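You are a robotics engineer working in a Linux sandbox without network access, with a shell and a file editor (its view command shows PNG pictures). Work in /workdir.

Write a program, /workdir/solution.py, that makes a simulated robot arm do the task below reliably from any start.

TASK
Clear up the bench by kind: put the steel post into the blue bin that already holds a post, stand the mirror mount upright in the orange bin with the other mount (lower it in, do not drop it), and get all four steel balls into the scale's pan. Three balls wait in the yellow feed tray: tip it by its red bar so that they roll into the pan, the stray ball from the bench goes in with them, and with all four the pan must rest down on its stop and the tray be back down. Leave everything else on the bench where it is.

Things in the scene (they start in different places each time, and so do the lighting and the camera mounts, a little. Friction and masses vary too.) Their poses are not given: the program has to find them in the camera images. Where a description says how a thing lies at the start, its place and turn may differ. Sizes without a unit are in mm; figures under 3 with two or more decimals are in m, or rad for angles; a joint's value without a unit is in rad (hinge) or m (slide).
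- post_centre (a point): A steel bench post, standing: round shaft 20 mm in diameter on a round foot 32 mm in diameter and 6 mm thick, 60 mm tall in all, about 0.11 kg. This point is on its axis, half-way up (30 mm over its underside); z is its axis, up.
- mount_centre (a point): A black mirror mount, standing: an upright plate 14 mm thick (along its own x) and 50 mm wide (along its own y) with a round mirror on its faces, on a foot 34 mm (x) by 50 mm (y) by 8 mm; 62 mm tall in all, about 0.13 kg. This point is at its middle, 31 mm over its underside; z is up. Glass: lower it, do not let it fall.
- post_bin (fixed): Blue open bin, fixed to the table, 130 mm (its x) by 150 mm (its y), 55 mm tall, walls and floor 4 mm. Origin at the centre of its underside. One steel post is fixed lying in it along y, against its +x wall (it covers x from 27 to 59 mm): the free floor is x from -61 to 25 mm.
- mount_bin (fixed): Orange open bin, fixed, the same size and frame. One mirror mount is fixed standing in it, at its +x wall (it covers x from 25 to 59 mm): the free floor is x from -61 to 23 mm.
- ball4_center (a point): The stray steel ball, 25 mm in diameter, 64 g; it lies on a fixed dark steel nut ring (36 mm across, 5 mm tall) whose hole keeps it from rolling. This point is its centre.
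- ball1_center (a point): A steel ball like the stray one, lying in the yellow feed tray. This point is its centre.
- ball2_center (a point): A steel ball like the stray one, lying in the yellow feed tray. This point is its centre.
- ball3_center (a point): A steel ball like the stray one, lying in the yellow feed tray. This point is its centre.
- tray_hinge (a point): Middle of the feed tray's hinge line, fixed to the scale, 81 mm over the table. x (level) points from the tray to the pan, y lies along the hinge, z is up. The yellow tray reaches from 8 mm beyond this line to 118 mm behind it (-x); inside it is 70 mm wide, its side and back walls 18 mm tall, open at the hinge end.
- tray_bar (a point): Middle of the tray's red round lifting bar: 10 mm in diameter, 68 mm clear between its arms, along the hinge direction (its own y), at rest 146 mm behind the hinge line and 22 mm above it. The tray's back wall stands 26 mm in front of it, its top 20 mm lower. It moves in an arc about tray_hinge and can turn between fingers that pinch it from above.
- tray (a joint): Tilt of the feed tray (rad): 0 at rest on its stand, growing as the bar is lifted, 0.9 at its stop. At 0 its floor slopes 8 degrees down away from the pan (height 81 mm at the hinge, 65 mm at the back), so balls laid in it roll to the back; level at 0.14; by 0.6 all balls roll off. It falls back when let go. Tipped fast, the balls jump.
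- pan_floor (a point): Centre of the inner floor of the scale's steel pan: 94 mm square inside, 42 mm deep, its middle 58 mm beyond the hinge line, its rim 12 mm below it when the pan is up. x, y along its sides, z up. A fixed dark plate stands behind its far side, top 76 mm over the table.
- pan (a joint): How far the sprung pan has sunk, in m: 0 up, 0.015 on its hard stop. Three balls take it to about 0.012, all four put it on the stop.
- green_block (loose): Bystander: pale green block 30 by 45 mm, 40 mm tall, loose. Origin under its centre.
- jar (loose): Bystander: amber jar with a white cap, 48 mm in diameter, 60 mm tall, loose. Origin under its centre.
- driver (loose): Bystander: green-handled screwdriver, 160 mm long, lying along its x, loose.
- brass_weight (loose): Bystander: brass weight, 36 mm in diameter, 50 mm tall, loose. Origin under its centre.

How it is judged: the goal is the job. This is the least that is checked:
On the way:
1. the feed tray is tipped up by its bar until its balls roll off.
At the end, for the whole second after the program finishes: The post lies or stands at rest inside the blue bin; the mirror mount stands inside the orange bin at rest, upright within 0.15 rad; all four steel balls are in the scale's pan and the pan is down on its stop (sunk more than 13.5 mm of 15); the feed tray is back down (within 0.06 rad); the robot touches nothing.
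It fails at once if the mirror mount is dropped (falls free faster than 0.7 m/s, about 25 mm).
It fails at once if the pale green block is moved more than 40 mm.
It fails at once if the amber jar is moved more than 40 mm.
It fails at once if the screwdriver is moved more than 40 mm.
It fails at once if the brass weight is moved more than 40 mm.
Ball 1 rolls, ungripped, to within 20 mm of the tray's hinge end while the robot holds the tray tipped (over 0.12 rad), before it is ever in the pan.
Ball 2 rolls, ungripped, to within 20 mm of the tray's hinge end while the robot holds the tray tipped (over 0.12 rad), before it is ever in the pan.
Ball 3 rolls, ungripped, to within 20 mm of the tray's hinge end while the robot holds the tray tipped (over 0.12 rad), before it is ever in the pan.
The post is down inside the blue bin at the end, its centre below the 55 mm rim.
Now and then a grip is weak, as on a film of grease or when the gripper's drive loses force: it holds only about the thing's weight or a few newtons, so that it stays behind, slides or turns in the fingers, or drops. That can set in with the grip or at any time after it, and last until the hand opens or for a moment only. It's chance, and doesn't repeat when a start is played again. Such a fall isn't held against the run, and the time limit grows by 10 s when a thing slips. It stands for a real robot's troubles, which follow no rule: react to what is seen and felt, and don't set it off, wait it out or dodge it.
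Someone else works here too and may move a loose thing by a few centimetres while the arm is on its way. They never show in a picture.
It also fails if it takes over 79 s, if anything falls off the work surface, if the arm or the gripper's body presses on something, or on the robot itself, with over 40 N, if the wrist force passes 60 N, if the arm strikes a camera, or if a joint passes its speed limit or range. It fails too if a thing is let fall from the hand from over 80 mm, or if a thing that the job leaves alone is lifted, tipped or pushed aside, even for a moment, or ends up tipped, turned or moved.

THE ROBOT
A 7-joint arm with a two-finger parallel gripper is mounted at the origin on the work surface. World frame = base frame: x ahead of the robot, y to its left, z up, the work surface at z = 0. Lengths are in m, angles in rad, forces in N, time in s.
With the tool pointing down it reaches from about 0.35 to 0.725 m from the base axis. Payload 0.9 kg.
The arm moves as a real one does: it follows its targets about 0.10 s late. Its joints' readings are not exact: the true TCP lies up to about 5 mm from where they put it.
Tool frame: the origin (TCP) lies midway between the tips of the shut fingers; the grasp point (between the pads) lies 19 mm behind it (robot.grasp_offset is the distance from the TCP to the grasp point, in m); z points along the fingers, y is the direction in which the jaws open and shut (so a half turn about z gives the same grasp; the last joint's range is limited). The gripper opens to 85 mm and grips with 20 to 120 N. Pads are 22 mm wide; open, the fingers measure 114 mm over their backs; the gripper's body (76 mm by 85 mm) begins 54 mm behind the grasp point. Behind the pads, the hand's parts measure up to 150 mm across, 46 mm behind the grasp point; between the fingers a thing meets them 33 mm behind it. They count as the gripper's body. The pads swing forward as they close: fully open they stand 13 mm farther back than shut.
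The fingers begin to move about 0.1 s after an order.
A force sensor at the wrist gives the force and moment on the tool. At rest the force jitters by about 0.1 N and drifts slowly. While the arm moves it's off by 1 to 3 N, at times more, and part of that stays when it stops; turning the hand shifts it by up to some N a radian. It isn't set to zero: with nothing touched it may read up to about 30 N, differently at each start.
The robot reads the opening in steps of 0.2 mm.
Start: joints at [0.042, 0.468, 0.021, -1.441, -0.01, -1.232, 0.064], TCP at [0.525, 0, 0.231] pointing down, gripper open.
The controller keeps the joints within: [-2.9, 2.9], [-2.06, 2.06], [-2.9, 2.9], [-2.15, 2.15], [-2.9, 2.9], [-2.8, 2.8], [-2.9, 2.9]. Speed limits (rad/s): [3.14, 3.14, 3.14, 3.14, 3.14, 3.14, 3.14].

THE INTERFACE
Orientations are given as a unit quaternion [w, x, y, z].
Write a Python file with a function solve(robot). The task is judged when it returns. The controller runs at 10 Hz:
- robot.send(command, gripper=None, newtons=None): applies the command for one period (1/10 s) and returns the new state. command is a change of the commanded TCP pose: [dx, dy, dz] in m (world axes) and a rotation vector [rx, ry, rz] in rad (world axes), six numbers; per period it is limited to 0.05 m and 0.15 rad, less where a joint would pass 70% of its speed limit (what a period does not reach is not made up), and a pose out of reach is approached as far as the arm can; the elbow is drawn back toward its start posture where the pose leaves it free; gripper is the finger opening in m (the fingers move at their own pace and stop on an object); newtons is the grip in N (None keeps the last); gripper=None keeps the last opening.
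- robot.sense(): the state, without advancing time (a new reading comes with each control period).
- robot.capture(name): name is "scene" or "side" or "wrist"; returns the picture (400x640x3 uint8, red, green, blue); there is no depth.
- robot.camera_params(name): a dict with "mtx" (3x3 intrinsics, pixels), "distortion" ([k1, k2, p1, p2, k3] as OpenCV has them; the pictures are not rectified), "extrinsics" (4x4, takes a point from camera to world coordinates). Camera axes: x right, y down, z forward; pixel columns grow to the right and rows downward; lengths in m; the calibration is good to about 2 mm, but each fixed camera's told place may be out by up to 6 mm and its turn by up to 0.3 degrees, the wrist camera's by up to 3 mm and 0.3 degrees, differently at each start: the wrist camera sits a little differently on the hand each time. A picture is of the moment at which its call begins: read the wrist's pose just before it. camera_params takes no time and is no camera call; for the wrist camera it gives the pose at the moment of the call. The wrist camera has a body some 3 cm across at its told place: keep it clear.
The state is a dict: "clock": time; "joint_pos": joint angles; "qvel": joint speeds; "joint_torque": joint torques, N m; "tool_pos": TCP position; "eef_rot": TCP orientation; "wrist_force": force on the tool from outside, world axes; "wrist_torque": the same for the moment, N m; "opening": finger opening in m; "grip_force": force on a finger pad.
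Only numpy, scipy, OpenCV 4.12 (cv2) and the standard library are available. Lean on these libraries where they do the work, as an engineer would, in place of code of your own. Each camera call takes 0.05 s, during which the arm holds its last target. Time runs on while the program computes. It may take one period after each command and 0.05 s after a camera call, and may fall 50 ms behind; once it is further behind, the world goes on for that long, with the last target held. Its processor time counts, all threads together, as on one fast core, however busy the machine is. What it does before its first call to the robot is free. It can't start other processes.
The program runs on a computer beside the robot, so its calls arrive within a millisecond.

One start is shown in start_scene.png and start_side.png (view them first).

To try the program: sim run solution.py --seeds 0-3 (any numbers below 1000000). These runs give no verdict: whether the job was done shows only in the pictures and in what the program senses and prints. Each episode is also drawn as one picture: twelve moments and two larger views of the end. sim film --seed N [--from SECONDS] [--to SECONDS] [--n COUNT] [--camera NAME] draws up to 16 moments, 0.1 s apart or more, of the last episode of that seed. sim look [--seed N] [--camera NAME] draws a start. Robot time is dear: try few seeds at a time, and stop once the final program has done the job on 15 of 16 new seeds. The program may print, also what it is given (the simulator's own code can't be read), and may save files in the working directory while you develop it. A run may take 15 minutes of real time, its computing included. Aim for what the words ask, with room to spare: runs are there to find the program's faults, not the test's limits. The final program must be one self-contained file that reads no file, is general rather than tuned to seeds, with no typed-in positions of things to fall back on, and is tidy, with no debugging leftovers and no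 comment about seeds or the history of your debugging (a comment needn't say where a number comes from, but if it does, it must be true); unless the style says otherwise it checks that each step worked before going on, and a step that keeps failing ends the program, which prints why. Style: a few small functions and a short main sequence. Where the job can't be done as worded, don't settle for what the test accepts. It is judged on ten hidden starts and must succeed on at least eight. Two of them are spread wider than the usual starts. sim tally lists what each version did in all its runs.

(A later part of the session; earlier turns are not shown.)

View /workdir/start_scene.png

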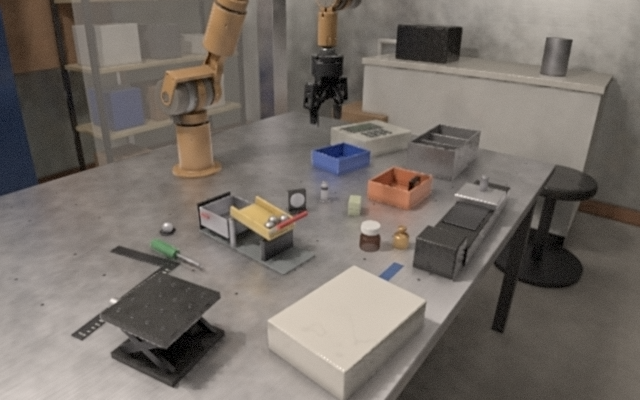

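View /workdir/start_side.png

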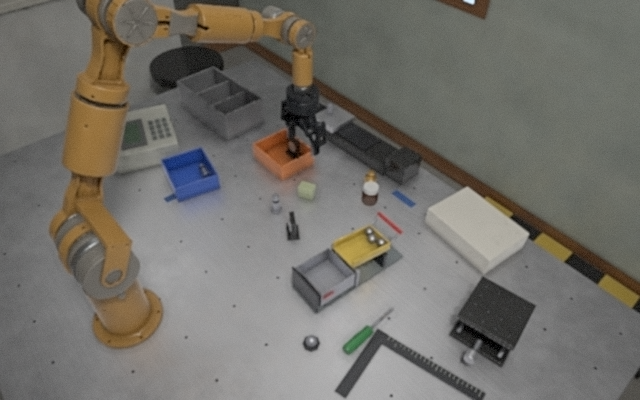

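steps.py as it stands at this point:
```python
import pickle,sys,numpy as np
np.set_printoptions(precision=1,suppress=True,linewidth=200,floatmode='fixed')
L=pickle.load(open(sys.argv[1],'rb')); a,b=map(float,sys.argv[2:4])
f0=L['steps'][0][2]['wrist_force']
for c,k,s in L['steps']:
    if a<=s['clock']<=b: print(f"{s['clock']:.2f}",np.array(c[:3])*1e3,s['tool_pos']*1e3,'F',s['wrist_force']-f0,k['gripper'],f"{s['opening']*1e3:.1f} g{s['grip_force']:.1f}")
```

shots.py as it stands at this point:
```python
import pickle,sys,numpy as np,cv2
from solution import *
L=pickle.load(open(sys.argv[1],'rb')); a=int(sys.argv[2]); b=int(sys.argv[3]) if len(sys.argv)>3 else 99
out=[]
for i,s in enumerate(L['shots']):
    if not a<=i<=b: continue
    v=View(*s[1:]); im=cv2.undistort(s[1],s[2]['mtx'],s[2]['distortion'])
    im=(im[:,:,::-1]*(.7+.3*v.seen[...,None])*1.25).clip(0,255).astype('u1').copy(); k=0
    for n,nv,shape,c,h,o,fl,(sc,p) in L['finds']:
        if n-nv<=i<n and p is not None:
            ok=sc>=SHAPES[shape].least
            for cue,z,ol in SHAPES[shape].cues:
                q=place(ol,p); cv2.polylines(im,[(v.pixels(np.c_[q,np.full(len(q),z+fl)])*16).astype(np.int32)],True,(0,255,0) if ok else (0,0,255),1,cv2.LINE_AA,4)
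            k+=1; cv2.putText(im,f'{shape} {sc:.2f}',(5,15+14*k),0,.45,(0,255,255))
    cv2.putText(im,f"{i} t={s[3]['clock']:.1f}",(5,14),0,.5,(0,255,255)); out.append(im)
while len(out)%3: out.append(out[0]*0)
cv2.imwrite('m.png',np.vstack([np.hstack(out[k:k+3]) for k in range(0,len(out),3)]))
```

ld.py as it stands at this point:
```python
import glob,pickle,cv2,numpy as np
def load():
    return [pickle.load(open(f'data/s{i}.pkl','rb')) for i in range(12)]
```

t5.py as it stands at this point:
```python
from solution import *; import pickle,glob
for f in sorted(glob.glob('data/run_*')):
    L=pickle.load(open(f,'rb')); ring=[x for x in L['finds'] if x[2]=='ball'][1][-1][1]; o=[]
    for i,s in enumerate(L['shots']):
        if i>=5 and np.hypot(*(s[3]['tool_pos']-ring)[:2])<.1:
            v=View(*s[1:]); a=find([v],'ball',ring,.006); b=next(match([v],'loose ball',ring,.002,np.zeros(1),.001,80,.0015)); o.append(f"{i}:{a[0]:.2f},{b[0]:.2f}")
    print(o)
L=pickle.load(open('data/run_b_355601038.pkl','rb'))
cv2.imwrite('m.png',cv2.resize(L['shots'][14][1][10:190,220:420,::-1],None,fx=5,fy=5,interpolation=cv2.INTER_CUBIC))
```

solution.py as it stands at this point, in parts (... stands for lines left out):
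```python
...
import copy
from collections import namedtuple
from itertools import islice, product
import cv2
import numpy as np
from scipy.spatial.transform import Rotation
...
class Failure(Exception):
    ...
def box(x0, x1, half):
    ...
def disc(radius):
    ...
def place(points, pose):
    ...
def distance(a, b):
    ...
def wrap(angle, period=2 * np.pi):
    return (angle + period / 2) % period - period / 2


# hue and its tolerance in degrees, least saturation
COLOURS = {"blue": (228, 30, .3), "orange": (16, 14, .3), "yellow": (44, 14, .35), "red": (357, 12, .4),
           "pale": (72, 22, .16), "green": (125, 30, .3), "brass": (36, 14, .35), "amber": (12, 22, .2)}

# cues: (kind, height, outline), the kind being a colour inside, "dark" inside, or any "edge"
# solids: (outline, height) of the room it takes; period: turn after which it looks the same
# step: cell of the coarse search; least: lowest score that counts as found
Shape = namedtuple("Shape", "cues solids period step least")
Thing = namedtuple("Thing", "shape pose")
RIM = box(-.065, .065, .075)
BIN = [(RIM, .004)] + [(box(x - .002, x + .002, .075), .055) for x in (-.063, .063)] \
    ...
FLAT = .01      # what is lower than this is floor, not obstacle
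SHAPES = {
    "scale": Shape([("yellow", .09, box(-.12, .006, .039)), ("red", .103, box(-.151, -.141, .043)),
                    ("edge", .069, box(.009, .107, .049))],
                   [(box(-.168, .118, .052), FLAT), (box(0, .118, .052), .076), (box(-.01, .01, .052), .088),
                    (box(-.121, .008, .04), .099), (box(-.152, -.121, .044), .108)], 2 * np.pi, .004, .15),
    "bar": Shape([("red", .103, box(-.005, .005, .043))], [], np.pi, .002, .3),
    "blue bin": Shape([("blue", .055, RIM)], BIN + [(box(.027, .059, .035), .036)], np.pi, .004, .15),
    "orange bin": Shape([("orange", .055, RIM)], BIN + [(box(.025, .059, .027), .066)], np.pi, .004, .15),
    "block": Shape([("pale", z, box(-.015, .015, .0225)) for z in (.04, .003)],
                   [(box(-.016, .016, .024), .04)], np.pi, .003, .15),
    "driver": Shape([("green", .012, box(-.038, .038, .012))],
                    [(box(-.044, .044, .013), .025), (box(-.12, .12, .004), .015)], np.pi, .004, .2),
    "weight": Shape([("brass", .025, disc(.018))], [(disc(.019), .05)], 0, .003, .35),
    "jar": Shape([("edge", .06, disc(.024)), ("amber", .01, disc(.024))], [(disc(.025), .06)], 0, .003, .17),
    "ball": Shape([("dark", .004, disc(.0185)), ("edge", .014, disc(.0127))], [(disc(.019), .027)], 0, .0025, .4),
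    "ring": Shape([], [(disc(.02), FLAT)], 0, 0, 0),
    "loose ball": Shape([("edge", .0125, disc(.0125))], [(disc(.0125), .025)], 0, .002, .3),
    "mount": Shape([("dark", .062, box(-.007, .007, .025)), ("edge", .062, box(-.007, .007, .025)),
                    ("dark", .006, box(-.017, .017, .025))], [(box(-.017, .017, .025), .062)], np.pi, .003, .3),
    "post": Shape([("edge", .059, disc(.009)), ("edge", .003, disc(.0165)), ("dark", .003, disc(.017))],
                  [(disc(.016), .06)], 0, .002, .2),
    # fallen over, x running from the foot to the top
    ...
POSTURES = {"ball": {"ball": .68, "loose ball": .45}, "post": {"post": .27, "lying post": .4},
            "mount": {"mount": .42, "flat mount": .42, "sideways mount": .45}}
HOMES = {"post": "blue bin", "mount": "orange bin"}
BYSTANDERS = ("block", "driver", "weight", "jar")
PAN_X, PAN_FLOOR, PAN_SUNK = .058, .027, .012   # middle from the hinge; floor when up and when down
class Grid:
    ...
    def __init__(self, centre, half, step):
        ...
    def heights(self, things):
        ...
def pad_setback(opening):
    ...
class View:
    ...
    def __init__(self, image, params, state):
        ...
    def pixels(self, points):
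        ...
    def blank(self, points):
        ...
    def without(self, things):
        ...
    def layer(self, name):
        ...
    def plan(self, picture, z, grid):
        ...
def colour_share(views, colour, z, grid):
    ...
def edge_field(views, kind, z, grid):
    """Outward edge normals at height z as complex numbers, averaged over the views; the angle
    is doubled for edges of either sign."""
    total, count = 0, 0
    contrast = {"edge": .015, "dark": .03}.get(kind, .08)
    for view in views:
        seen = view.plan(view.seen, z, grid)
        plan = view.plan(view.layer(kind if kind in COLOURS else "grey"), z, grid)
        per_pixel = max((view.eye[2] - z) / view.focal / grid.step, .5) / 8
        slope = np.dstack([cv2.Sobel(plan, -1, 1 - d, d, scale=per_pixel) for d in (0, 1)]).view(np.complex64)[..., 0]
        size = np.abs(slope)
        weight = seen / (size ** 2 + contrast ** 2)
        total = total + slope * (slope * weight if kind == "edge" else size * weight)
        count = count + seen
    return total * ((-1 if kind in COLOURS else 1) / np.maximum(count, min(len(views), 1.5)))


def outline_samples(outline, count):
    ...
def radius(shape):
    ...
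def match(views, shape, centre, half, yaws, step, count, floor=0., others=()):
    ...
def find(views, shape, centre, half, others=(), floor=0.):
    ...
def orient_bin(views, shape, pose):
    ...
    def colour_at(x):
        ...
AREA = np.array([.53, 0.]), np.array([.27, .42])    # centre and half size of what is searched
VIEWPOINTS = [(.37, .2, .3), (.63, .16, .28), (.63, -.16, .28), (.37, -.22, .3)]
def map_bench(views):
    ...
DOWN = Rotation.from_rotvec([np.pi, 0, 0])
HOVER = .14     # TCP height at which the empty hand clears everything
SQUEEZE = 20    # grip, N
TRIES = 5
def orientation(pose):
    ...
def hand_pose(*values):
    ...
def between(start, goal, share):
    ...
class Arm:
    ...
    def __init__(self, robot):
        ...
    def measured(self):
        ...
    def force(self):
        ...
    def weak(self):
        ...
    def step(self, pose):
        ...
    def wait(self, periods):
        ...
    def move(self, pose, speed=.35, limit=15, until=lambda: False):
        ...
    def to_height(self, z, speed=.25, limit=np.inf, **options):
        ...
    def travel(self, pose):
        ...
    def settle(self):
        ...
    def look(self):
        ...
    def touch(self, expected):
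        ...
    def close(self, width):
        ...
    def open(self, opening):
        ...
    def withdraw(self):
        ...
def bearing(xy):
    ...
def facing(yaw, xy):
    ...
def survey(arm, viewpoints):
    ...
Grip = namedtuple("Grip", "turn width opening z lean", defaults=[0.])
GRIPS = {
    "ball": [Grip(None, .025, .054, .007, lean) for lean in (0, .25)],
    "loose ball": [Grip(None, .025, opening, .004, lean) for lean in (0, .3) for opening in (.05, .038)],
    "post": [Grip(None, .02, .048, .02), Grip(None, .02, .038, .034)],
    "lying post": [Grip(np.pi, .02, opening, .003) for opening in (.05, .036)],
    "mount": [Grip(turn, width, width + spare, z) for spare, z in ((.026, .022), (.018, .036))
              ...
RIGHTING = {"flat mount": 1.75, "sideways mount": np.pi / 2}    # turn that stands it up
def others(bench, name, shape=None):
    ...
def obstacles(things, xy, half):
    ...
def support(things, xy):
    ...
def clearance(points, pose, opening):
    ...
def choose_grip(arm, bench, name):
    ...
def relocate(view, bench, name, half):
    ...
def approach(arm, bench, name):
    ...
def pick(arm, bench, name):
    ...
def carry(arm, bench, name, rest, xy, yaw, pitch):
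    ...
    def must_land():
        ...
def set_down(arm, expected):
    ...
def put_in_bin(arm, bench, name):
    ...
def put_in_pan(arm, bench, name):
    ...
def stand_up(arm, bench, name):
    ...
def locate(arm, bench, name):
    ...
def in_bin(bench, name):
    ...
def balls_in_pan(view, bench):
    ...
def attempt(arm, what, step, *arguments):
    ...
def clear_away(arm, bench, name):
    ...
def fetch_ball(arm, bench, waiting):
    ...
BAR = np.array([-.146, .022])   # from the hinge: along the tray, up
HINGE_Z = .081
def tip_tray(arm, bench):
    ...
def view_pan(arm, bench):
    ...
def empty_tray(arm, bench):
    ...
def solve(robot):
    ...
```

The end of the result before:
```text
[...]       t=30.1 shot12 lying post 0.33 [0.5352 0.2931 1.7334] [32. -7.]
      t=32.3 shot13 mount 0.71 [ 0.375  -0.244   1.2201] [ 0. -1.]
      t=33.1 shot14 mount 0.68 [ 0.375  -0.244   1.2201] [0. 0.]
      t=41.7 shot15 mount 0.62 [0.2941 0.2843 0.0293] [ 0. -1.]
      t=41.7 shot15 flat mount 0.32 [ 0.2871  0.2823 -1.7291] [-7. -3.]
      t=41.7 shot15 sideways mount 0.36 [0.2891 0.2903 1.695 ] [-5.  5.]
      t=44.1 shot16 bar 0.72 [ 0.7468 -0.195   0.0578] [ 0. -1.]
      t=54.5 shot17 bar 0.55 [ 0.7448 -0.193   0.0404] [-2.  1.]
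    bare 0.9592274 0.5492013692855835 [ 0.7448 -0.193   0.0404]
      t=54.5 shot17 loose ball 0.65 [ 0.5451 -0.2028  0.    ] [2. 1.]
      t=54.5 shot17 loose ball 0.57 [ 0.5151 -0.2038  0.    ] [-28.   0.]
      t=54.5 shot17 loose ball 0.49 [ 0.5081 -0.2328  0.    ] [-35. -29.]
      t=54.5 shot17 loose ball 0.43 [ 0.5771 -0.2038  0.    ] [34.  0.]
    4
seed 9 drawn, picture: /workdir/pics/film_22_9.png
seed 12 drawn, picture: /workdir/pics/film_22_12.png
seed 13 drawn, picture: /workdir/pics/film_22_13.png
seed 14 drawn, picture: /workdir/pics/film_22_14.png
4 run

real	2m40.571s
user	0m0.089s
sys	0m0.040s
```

```bash
cd /workdir; python3 steps.py data/run_d_978733724.pkl 31.5 34.5; sim film --seed 9 --from 32.5 --to 34 --n 4 --camera wrist;  python3 shots.py data/run_d_978733724.pkl 12 14; cp m.png m2.png; python3 shots.py data/run_d_979929019.pkl 6 17; grep shot4 data/out_d.txt | grep -E "post|scale|bin"
```

View /workdir/m2.png

View /workdir/m.png

```text
31.53 [0.0 0.0 0.0] [ 326.2 -275.3   83.2] F [-0.7 -0.1  0.3] 0.04 40.0 g0.0
31.68 [ 0.5 -0.5  0.0] [ 326.4 -274.8   82.8] F [-0.7  0.4 -0.0] 0.04 40.0 g0.0
31.78 [ 0.5 -0.5  0.0] [ 326.0 -274.6   81.8] F [-1.0 -0.1 -0.4] 0.04 40.0 g0.0
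31.88 [ 0.0  0.0 -0.5] [ 326.5 -276.1   81.9] F [-0.5 -0.5 -0.4] 0.04 40.0 g0.0
31.98 [ 0.0  0.0 -1.4] [ 326.8 -276.0   81.5] F [ 0.1 -0.0 -0.4] 0.04 40.0 g0.0
32.08 [ 0.0  0.0 -2.4] [ 326.9 -275.7   80.3] F [-0.2 -0.1 -0.7] 0.04 40.0 g0.0
32.18 [ 0.0  0.0 -2.9] [ 328.1 -276.6   78.3] F [-0.2  0.5 -0.4] 0.04 40.0 g0.0
32.28 [ 0.0  0.0 -2.9] [ 328.7 -277.1   75.8] F [-0.1 -0.4 -0.3] 0.04 40.0 g0.0
32.38 [ 0.0  0.0 -2.9] [ 328.1 -276.7   72.6] F [-0.6 -0.2 -0.1] 0.04 40.0 g0.0
32.48 [ 0.0  0.0 -2.9] [ 327.7 -276.4   69.5] F [-0.2 -0.4 -0.1] 0.04 40.0 g0.0
32.58 [ 0.0 -0.0 -2.9] [ 327.5 -276.3   66.6] F [-0.8  0.2 -0.0] 0.04 40.0 g0.0
32.68 [-0.0  0.0 -2.9] [ 327.3 -276.3   63.7] F [-0.2 -0.1 -0.1] 0.04 40.0 g0.0
32.78 [ 0.0 -0.0 -2.9] [ 327.2 -276.2   60.9] F [ 0.0 -0.6 -0.3] 0.04 40.0 g0.0
32.88 [ 0.0  0.0 -2.9] [ 327.2 -276.2   58.0] F [ 0.3 -0.7 -0.2] 0.04 40.0 g0.0
32.98 [-0.0  0.0 -2.9] [ 327.4 -276.0   55.1] F [-0.2 -0.4  0.2] 0.04 40.0 g0.0
33.08 [ 0.0  0.0 -2.9] [ 327.4 -275.9   52.2] F [ 0.0 -0.5 -0.3] 0.04 40.0 g0.0
33.18 [ 0.0 -0.0 -2.9] [ 327.4 -276.0   49.3] F [ 0.1 -0.7 -0.6] 0.04 40.0 g0.0
33.28 [-0.0  0.0 -2.9] [ 327.3 -276.1   46.5] F [-0.2 -0.4 -0.3] 0.04 40.0 g0.0
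33.38 [ 0.0 -0.0 -2.9] [ 327.3 -276.1   43.6] F [-0.3  0.1 -0.5] 0.04 40.0 g0.0
33.48 [-0.0  0.0 -2.9] [ 327.3 -276.1   40.7] F [-0.7 -0.8 -0.5] 0.04 40.0 g0.0
33.58 [ 0.0 -0.0 -2.9] [ 327.3 -276.1   37.9] F [-0.1  0.4 -0.7] 0.04 40.0 g0.0
33.68 [-0.0  0.0 -2.9] [ 327.3 -276.1   35.0] F [ 0.1  0.1 -0.0] 0.04 40.0 g0.0
33.78 [ 0.0 -0.0 -2.9] [ 327.3 -276.1   32.1] F [-0.2 -0.5  0.3] 0.04 40.0 g0.0
33.88 [-0.0  0.0 -2.9] [ 327.3 -276.1   29.3] F [-0.2 -0.5 -0.1] 0.04 40.0 g0.0
33.98 [ 0.0  0.0 -2.4] [ 327.5 -276.3   26.9] F [-4.0  4.7 18.3] 0.04 40.0 g0.0
34.08 [-0.0  0.0  8.1] [ 327.5 -276.3   26.6] F [-1.8  0.4  5.4] 0.04 40.0 g0.0
34.18 [0.0 0.0 3.6] [ 325.8 -274.5   29.4] F [-0.4 -0.1 -0.2] 0.04 40.0 g0.0
34.28 [ 0.0  0.0 10.8] [ 325.4 -273.7   35.1] F [ 0.4 -0.2 -1.2] 0.04 40.0 g0.0
34.38 [-0.0  0.0 18.0] [ 325.8 -274.2   47.6] F [ 0.5  0.2 -0.2] 0.04 40.0 g0.0
34.48 [ 0.0 -0.0 21.6] [ 326.2 -274.5   65.9] F [-0.2 -0.6 -1.7] 0.04 40.0 g0.0
picture: /workdir/pics/part_0_9.png
      t=6.0 shot4 scale 0.43 [ 0.48   -0.295   3.0111] 
      t=6.0 shot4 blue bin 0.36 [0.516  0.252  0.1068] 
      t=6.1 shot4 orange bin 0.45 [0.326  0.301  0.1522] 
      t=6.7 shot4 post 0.37 [ 0.477 -0.118  0.   ] 
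      t=6.0 shot4 scale 0.55 [ 0.567  -0.144   3.0303] 
      t=6.0 shot4 blue bin 0.63 [ 0.66    0.193  -0.1199] 
      t=6.1 shot4 orange bin 0.52 [ 0.487   0.238  -0.1501] 
      t=6.6 shot4 post 0.46 [ 0.447 -0.294  0.   ] 
      t=5.8 shot4 scale 0.56 [ 0.598  -0.122   3.0111] 
      t=5.9 shot4 blue bin 0.39 [ 0.595   0.236  -0.0896] 
      t=6.0 shot4 orange bin 0.49 [ 0.429   0.282  -0.2106] 
      t=6.7 shot4 post 0.39 [ 0.423 -0.072  0.   ] 
      t=6.2 shot4 scale 0.53 [ 0.601  -0.201  -3.0938] 
      t=6.3 shot4 blue bin 0.42 [0.522  0.303  0.1522] 
      t=6.4 shot4 orange bin 0.34 [0.313  0.287  0.0917] 
      t=7.0 shot4 post 0.27 [0.524 0.144 0.   ]
```

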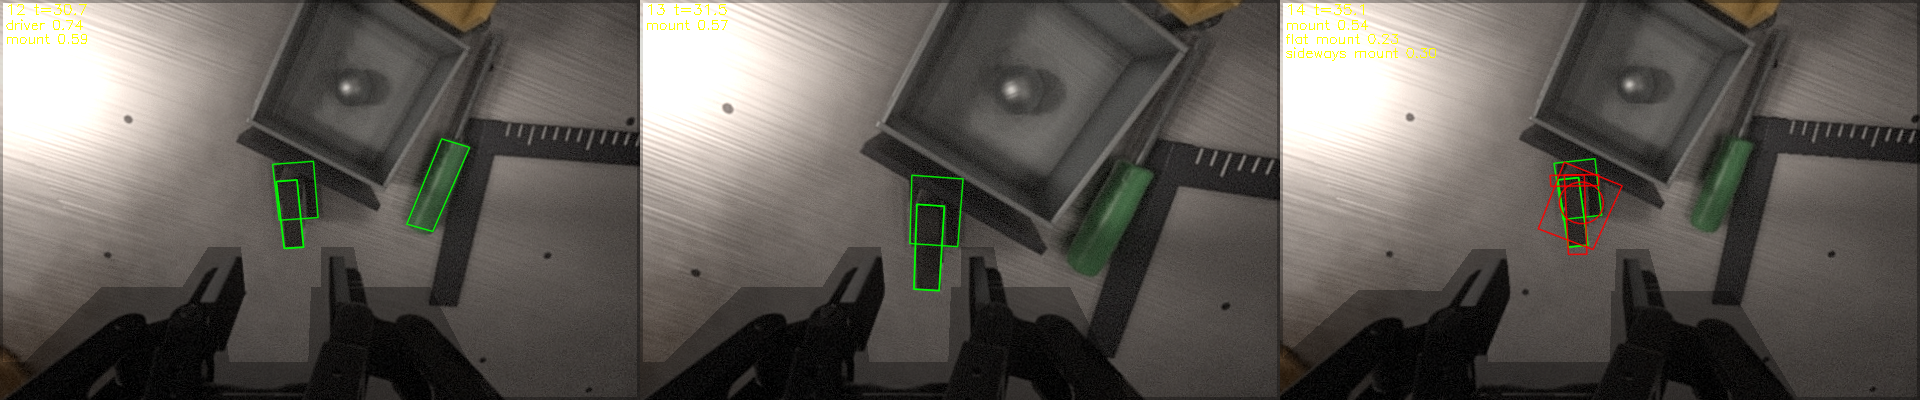

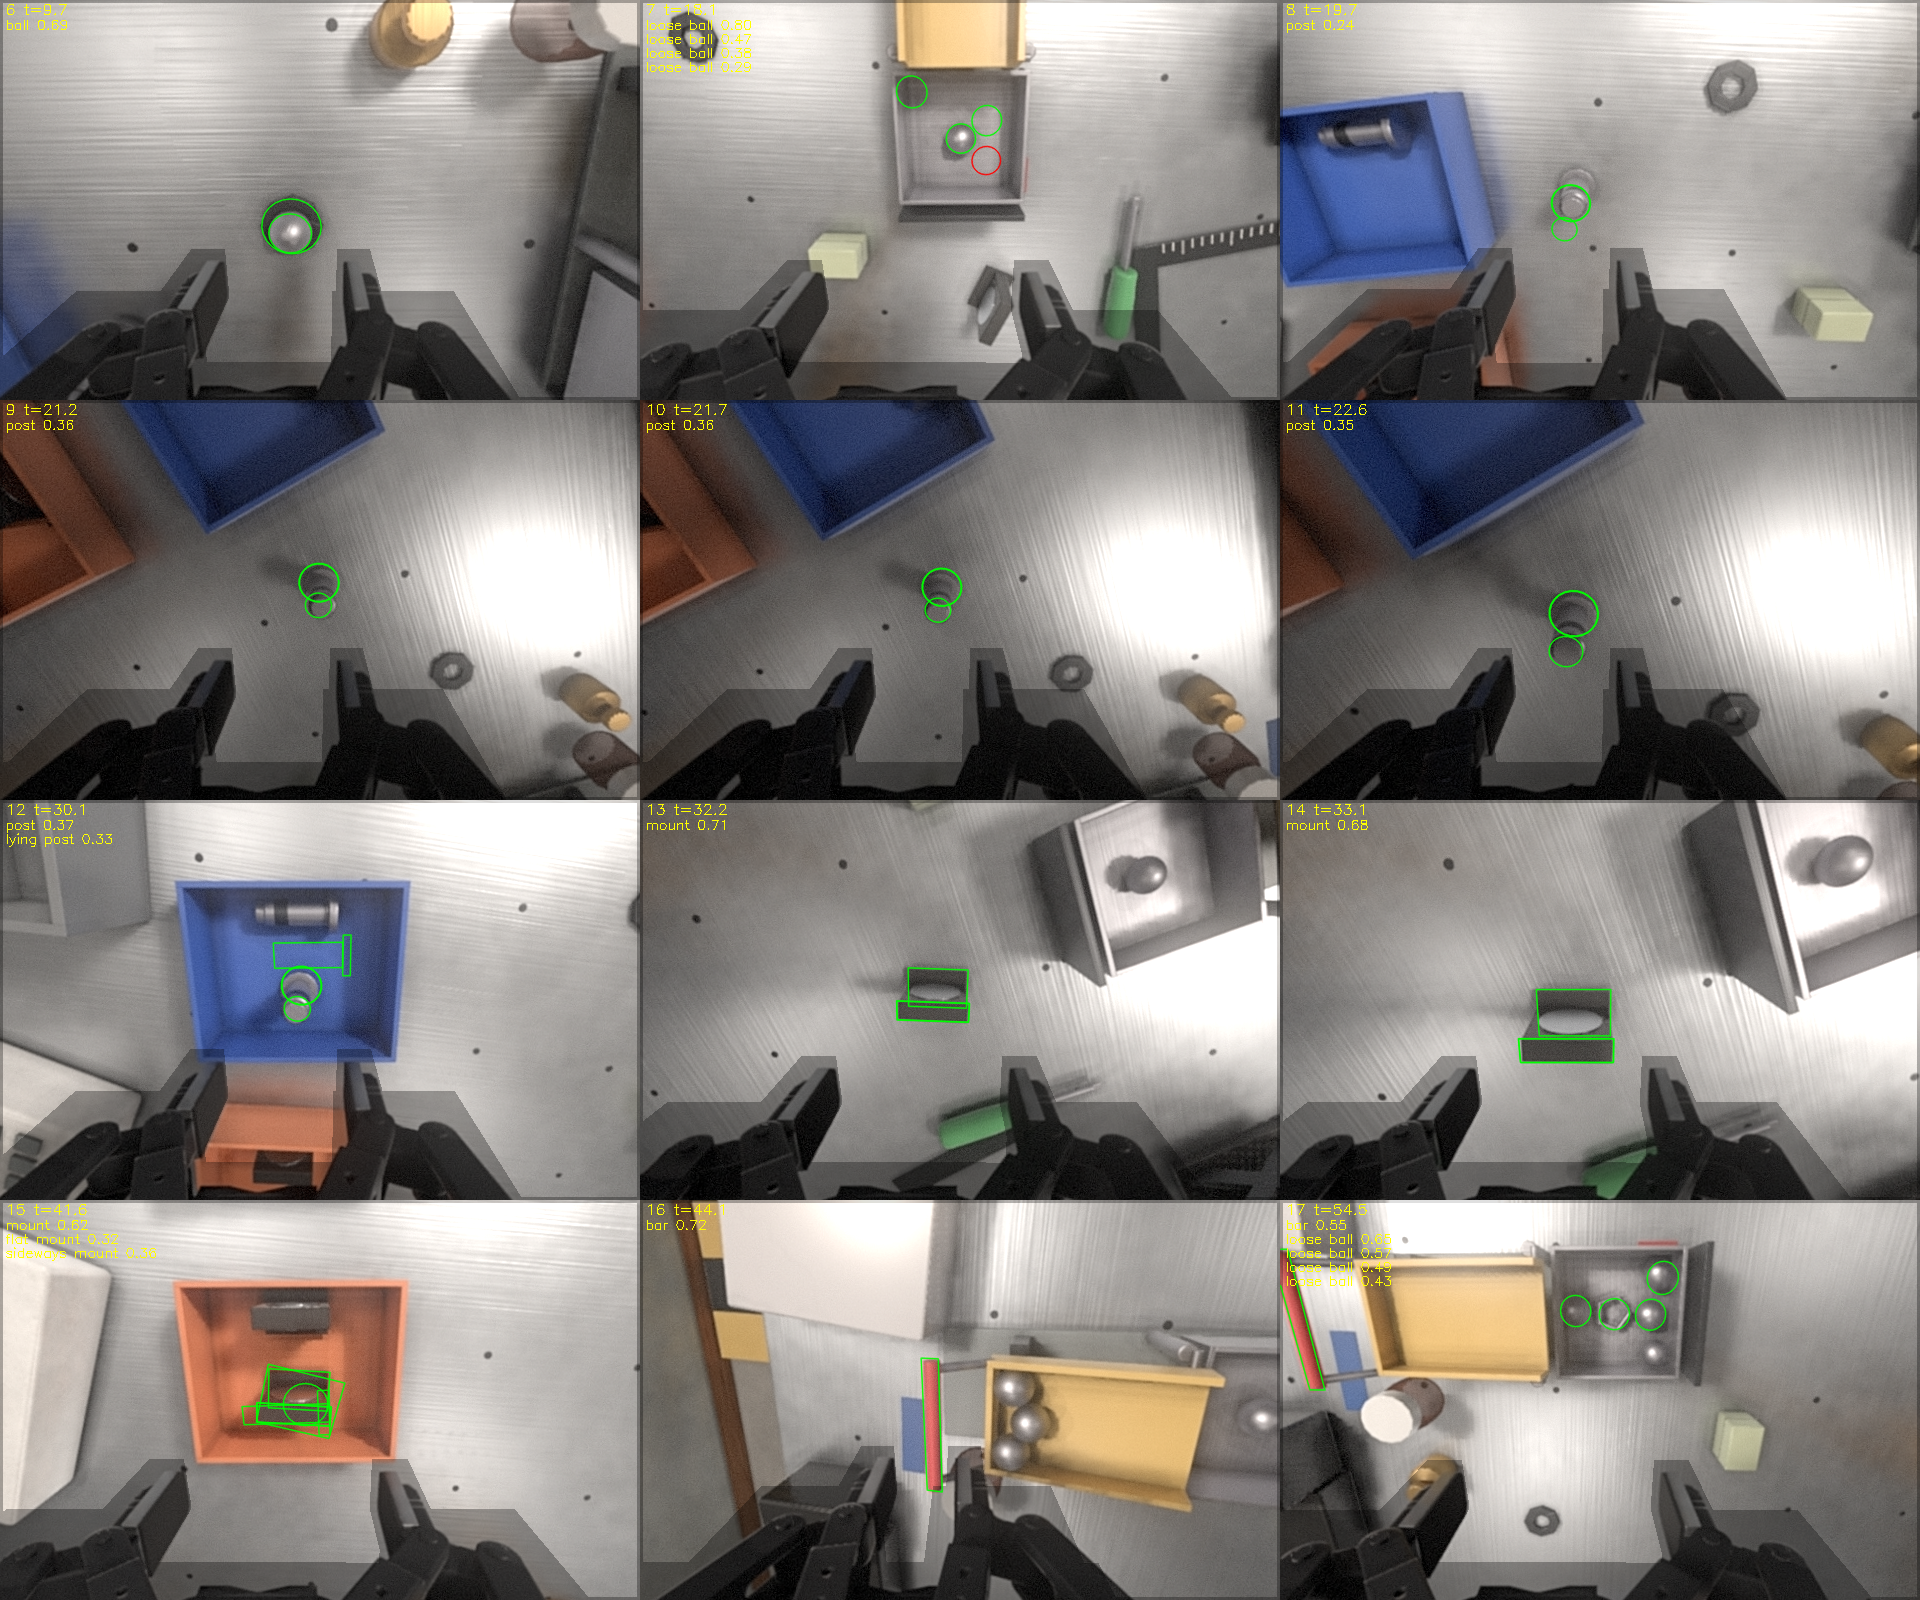

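```bash
cd /workdir; python3 - <<'E'
s=open('solution.py').read()
s=s.replace('contrast = {"edge": .015, "dark": .03}.get(kind, .08)','contrast = CONTRAST.get(kind, .08)').replace('((-1 if kind in COLOURS else 1) /','((1 if kind in ("edge", "dark") else -1) /')
s=s.replace('# cues: (kind','CONTRAST = {"edge": .015, "dark": .03, "bright": .04}   # change of log brightness per pixel that half counts\n\n# cues: (kind').replace('"dark" inside, or','"dark" or "bright" inside, or')
open('solution.py','w').write(s)
E
cat > t6.py <<'E'
from solution import *; import solution as S_, pickle,glob,sys
from multiprocessing import Pool
from ld import load
cases=[]
for f in sorted(glob.glob('data/run_*')):
    L=pickle.load(open(f,'rb')); F=[x for x in L['finds'] if x[2]=='post' and x[7][0]>.2]
    for k,x in enumerate(F):
        if x[1]==2: continue
        truth=x[7][1]
        if x[7][0]<.25: truth=F[k+1][7][1]
        cases.append(([View(*s[1:]) for s in L['shots'][x[0]-x[1]:x[0]]],x[3],x[4],[Thing(*t) for t in x[5]],x[6],truth))
for S in load():
    V=[View(*s[1:]) for s in S[1:]]; b=map_bench(V); cases.append((V,*AREA,[t for k,t in b.items() if k not in('post','ring')],0,b['post'].pose))
print(len(cases))
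top=("edge",.059,disc(.009)); foot=("edge",.003,disc(.0165)); dfoot=("dark",.003,disc(.017)); band=("dark",.04,disc(.0105)); eb=("edge",.05,disc(.0105)); t2=("edge",.06,disc(.008)); br=("bright",.056,disc(.006)); eb2=("edge",.04,disc(.0105))
opts={'old':[top,foot,dfoot],'tf':[top,foot],'tfb':[top,foot,band],'tfe':[top,foot,eb],'tfe2':[top,foot,eb2],'ttf':[top,t2,foot],'tfbe':[top,foot,band,eb]}
def ev(a):
    k,c=a; S_.CONTRAST['edge']=c
    SHAPES['post']=SHAPES['post']._replace(cues=opts[k]); R=[]
    for V,cen,h,o,fl,t in cases:
        V=[v.without(o) for v in V]
        s,p=next(match(V,'post',t,.004,np.zeros(1),.001,80,fl))
        fa=max([next(match(V,'post',q,.003,np.zeros(1),.001,80,fl))[0] for _,q in islice(match(V,'post',cen,h,np.zeros(1),.002,24,fl,o),4) if distance(q,t)>.009]+[0])
        R.append((s,fa,len(V),distance(p,t)))
    R=np.array(R); out=f'{k} {c}'
    for m in (R[:,2]==1,R[:,2]>1):
        r=R[m]; out+=f' | true min {r[:,0].min():.2f} med {np.median(r[:,0]):.2f} false max {r[:,1].max():.2f} ratio {np.sort(r[:,0]/r[:,1])[:3].round(2)} d {r[:,3].mean()*1e3:.1f}'
    return out
with Pool(4) as P:
    for o in P.map(ev,[(k,c) for k in opts for c in (.008,.015)]): print(o)
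E
OPENBLAS_NUM_THREADS=1 python3 t6.py
```

```text
55
old 0.008 | true min 0.26 med 0.44 false max 0.28 ratio [0.94 1.47 1.67] d 0.5 | true min 0.29 med 0.45 false max 0.33 ratio [1.19 1.2  1.23] d 0.1
old 0.015 | true min 0.23 med 0.41 false max 0.24 ratio [0.99 1.61 1.7 ] d 0.3 | true min 0.27 med 0.42 false max 0.30 ratio [1.25 1.27 1.28] d 0.0
tf 0.008 | true min 0.41 med 0.53 false max 0.35 ratio [1.42 1.64 1.69] d 0.9 | true min 0.35 med 0.45 false max 0.33 ratio [1.16 1.4  1.55] d 0.8
tf 0.015 | true min 0.35 med 0.47 false max 0.27 ratio [1.67 1.78 1.86] d 0.9 | true min 0.31 med 0.41 false max 0.29 ratio [1.19 1.49 1.66] d 0.6
tfb 0.008 | true min 0.21 med 0.44 false max 0.26 ratio [0.8  1.04 1.2 ] d 1.4 | true min 0.24 med 0.42 false max 0.27 ratio [1.17 1.31 1.55] d 0.7
tfb 0.015 | true min 0.19 med 0.40 false max 0.22 ratio [0.88 1.36 1.62] d 1.4 | true min 0.23 med 0.39 false max 0.24 ratio [1.34 1.37 1.6 ] d 0.7
tfe 0.008 | true min 0.40 med 0.52 false max 0.33 ratio [1.59 1.63 1.97] d 1.5 | true min 0.35 med 0.42 false max 0.31 ratio [1.25 1.49 1.54] d 1.2
tfe 0.015 | true min 0.36 med 0.48 false max 0.25 ratio [1.91 2.03 2.12] d 1.5 | true min 0.32 med 0.38 false max 0.27 ratio [1.32 1.61 1.61] d 1.2
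tfe2 0.008 | true min 0.33 med 0.46 false max 0.32 ratio [1.45 1.59 1.72] d 1.7 | true min 0.35 med 0.41 false max 0.27 ratio [1.44 1.45 1.45] d 0.7
tfe2 0.015 | true min 0.30 med 0.42 false max 0.25 ratio [1.83 1.9  1.92] d 1.5 | true min 0.32 med 0.39 false max 0.23 ratio [1.51 1.56 1.59] d 0.5
ttf 0.008 | true min 0.40 med 0.54 false max 0.35 ratio [1.44 1.76 1.77] d 1.5 | true min 0.36 med 0.44 false max 0.36 ratio [1.24 1.54 1.56] d 1.0
ttf 0.015 | true min 0.35 med 0.49 false max 0.26 ratio [1.77 2.03 2.06] d 1.3 | true min 0.33 med 0.42 false max 0.32 ratio [1.28 1.61 1.64] d 1.0
tfbe 0.008 | true min 0.24 med 0.44 false max 0.27 ratio [1.   1.17 1.55] d 1.6 | true min 0.28 med 0.41 false max 0.25 ratio [1.35 1.52 1.65] d 1.0
tfbe 0.015 | true min 0.22 med 0.41 false max 0.23 ratio [1.11 1.33 1.7 ] d 1.5 | true min 0.27 med 0.38 false max 0.23 ratio [1.42 1.71 1.73] d 0.9
```

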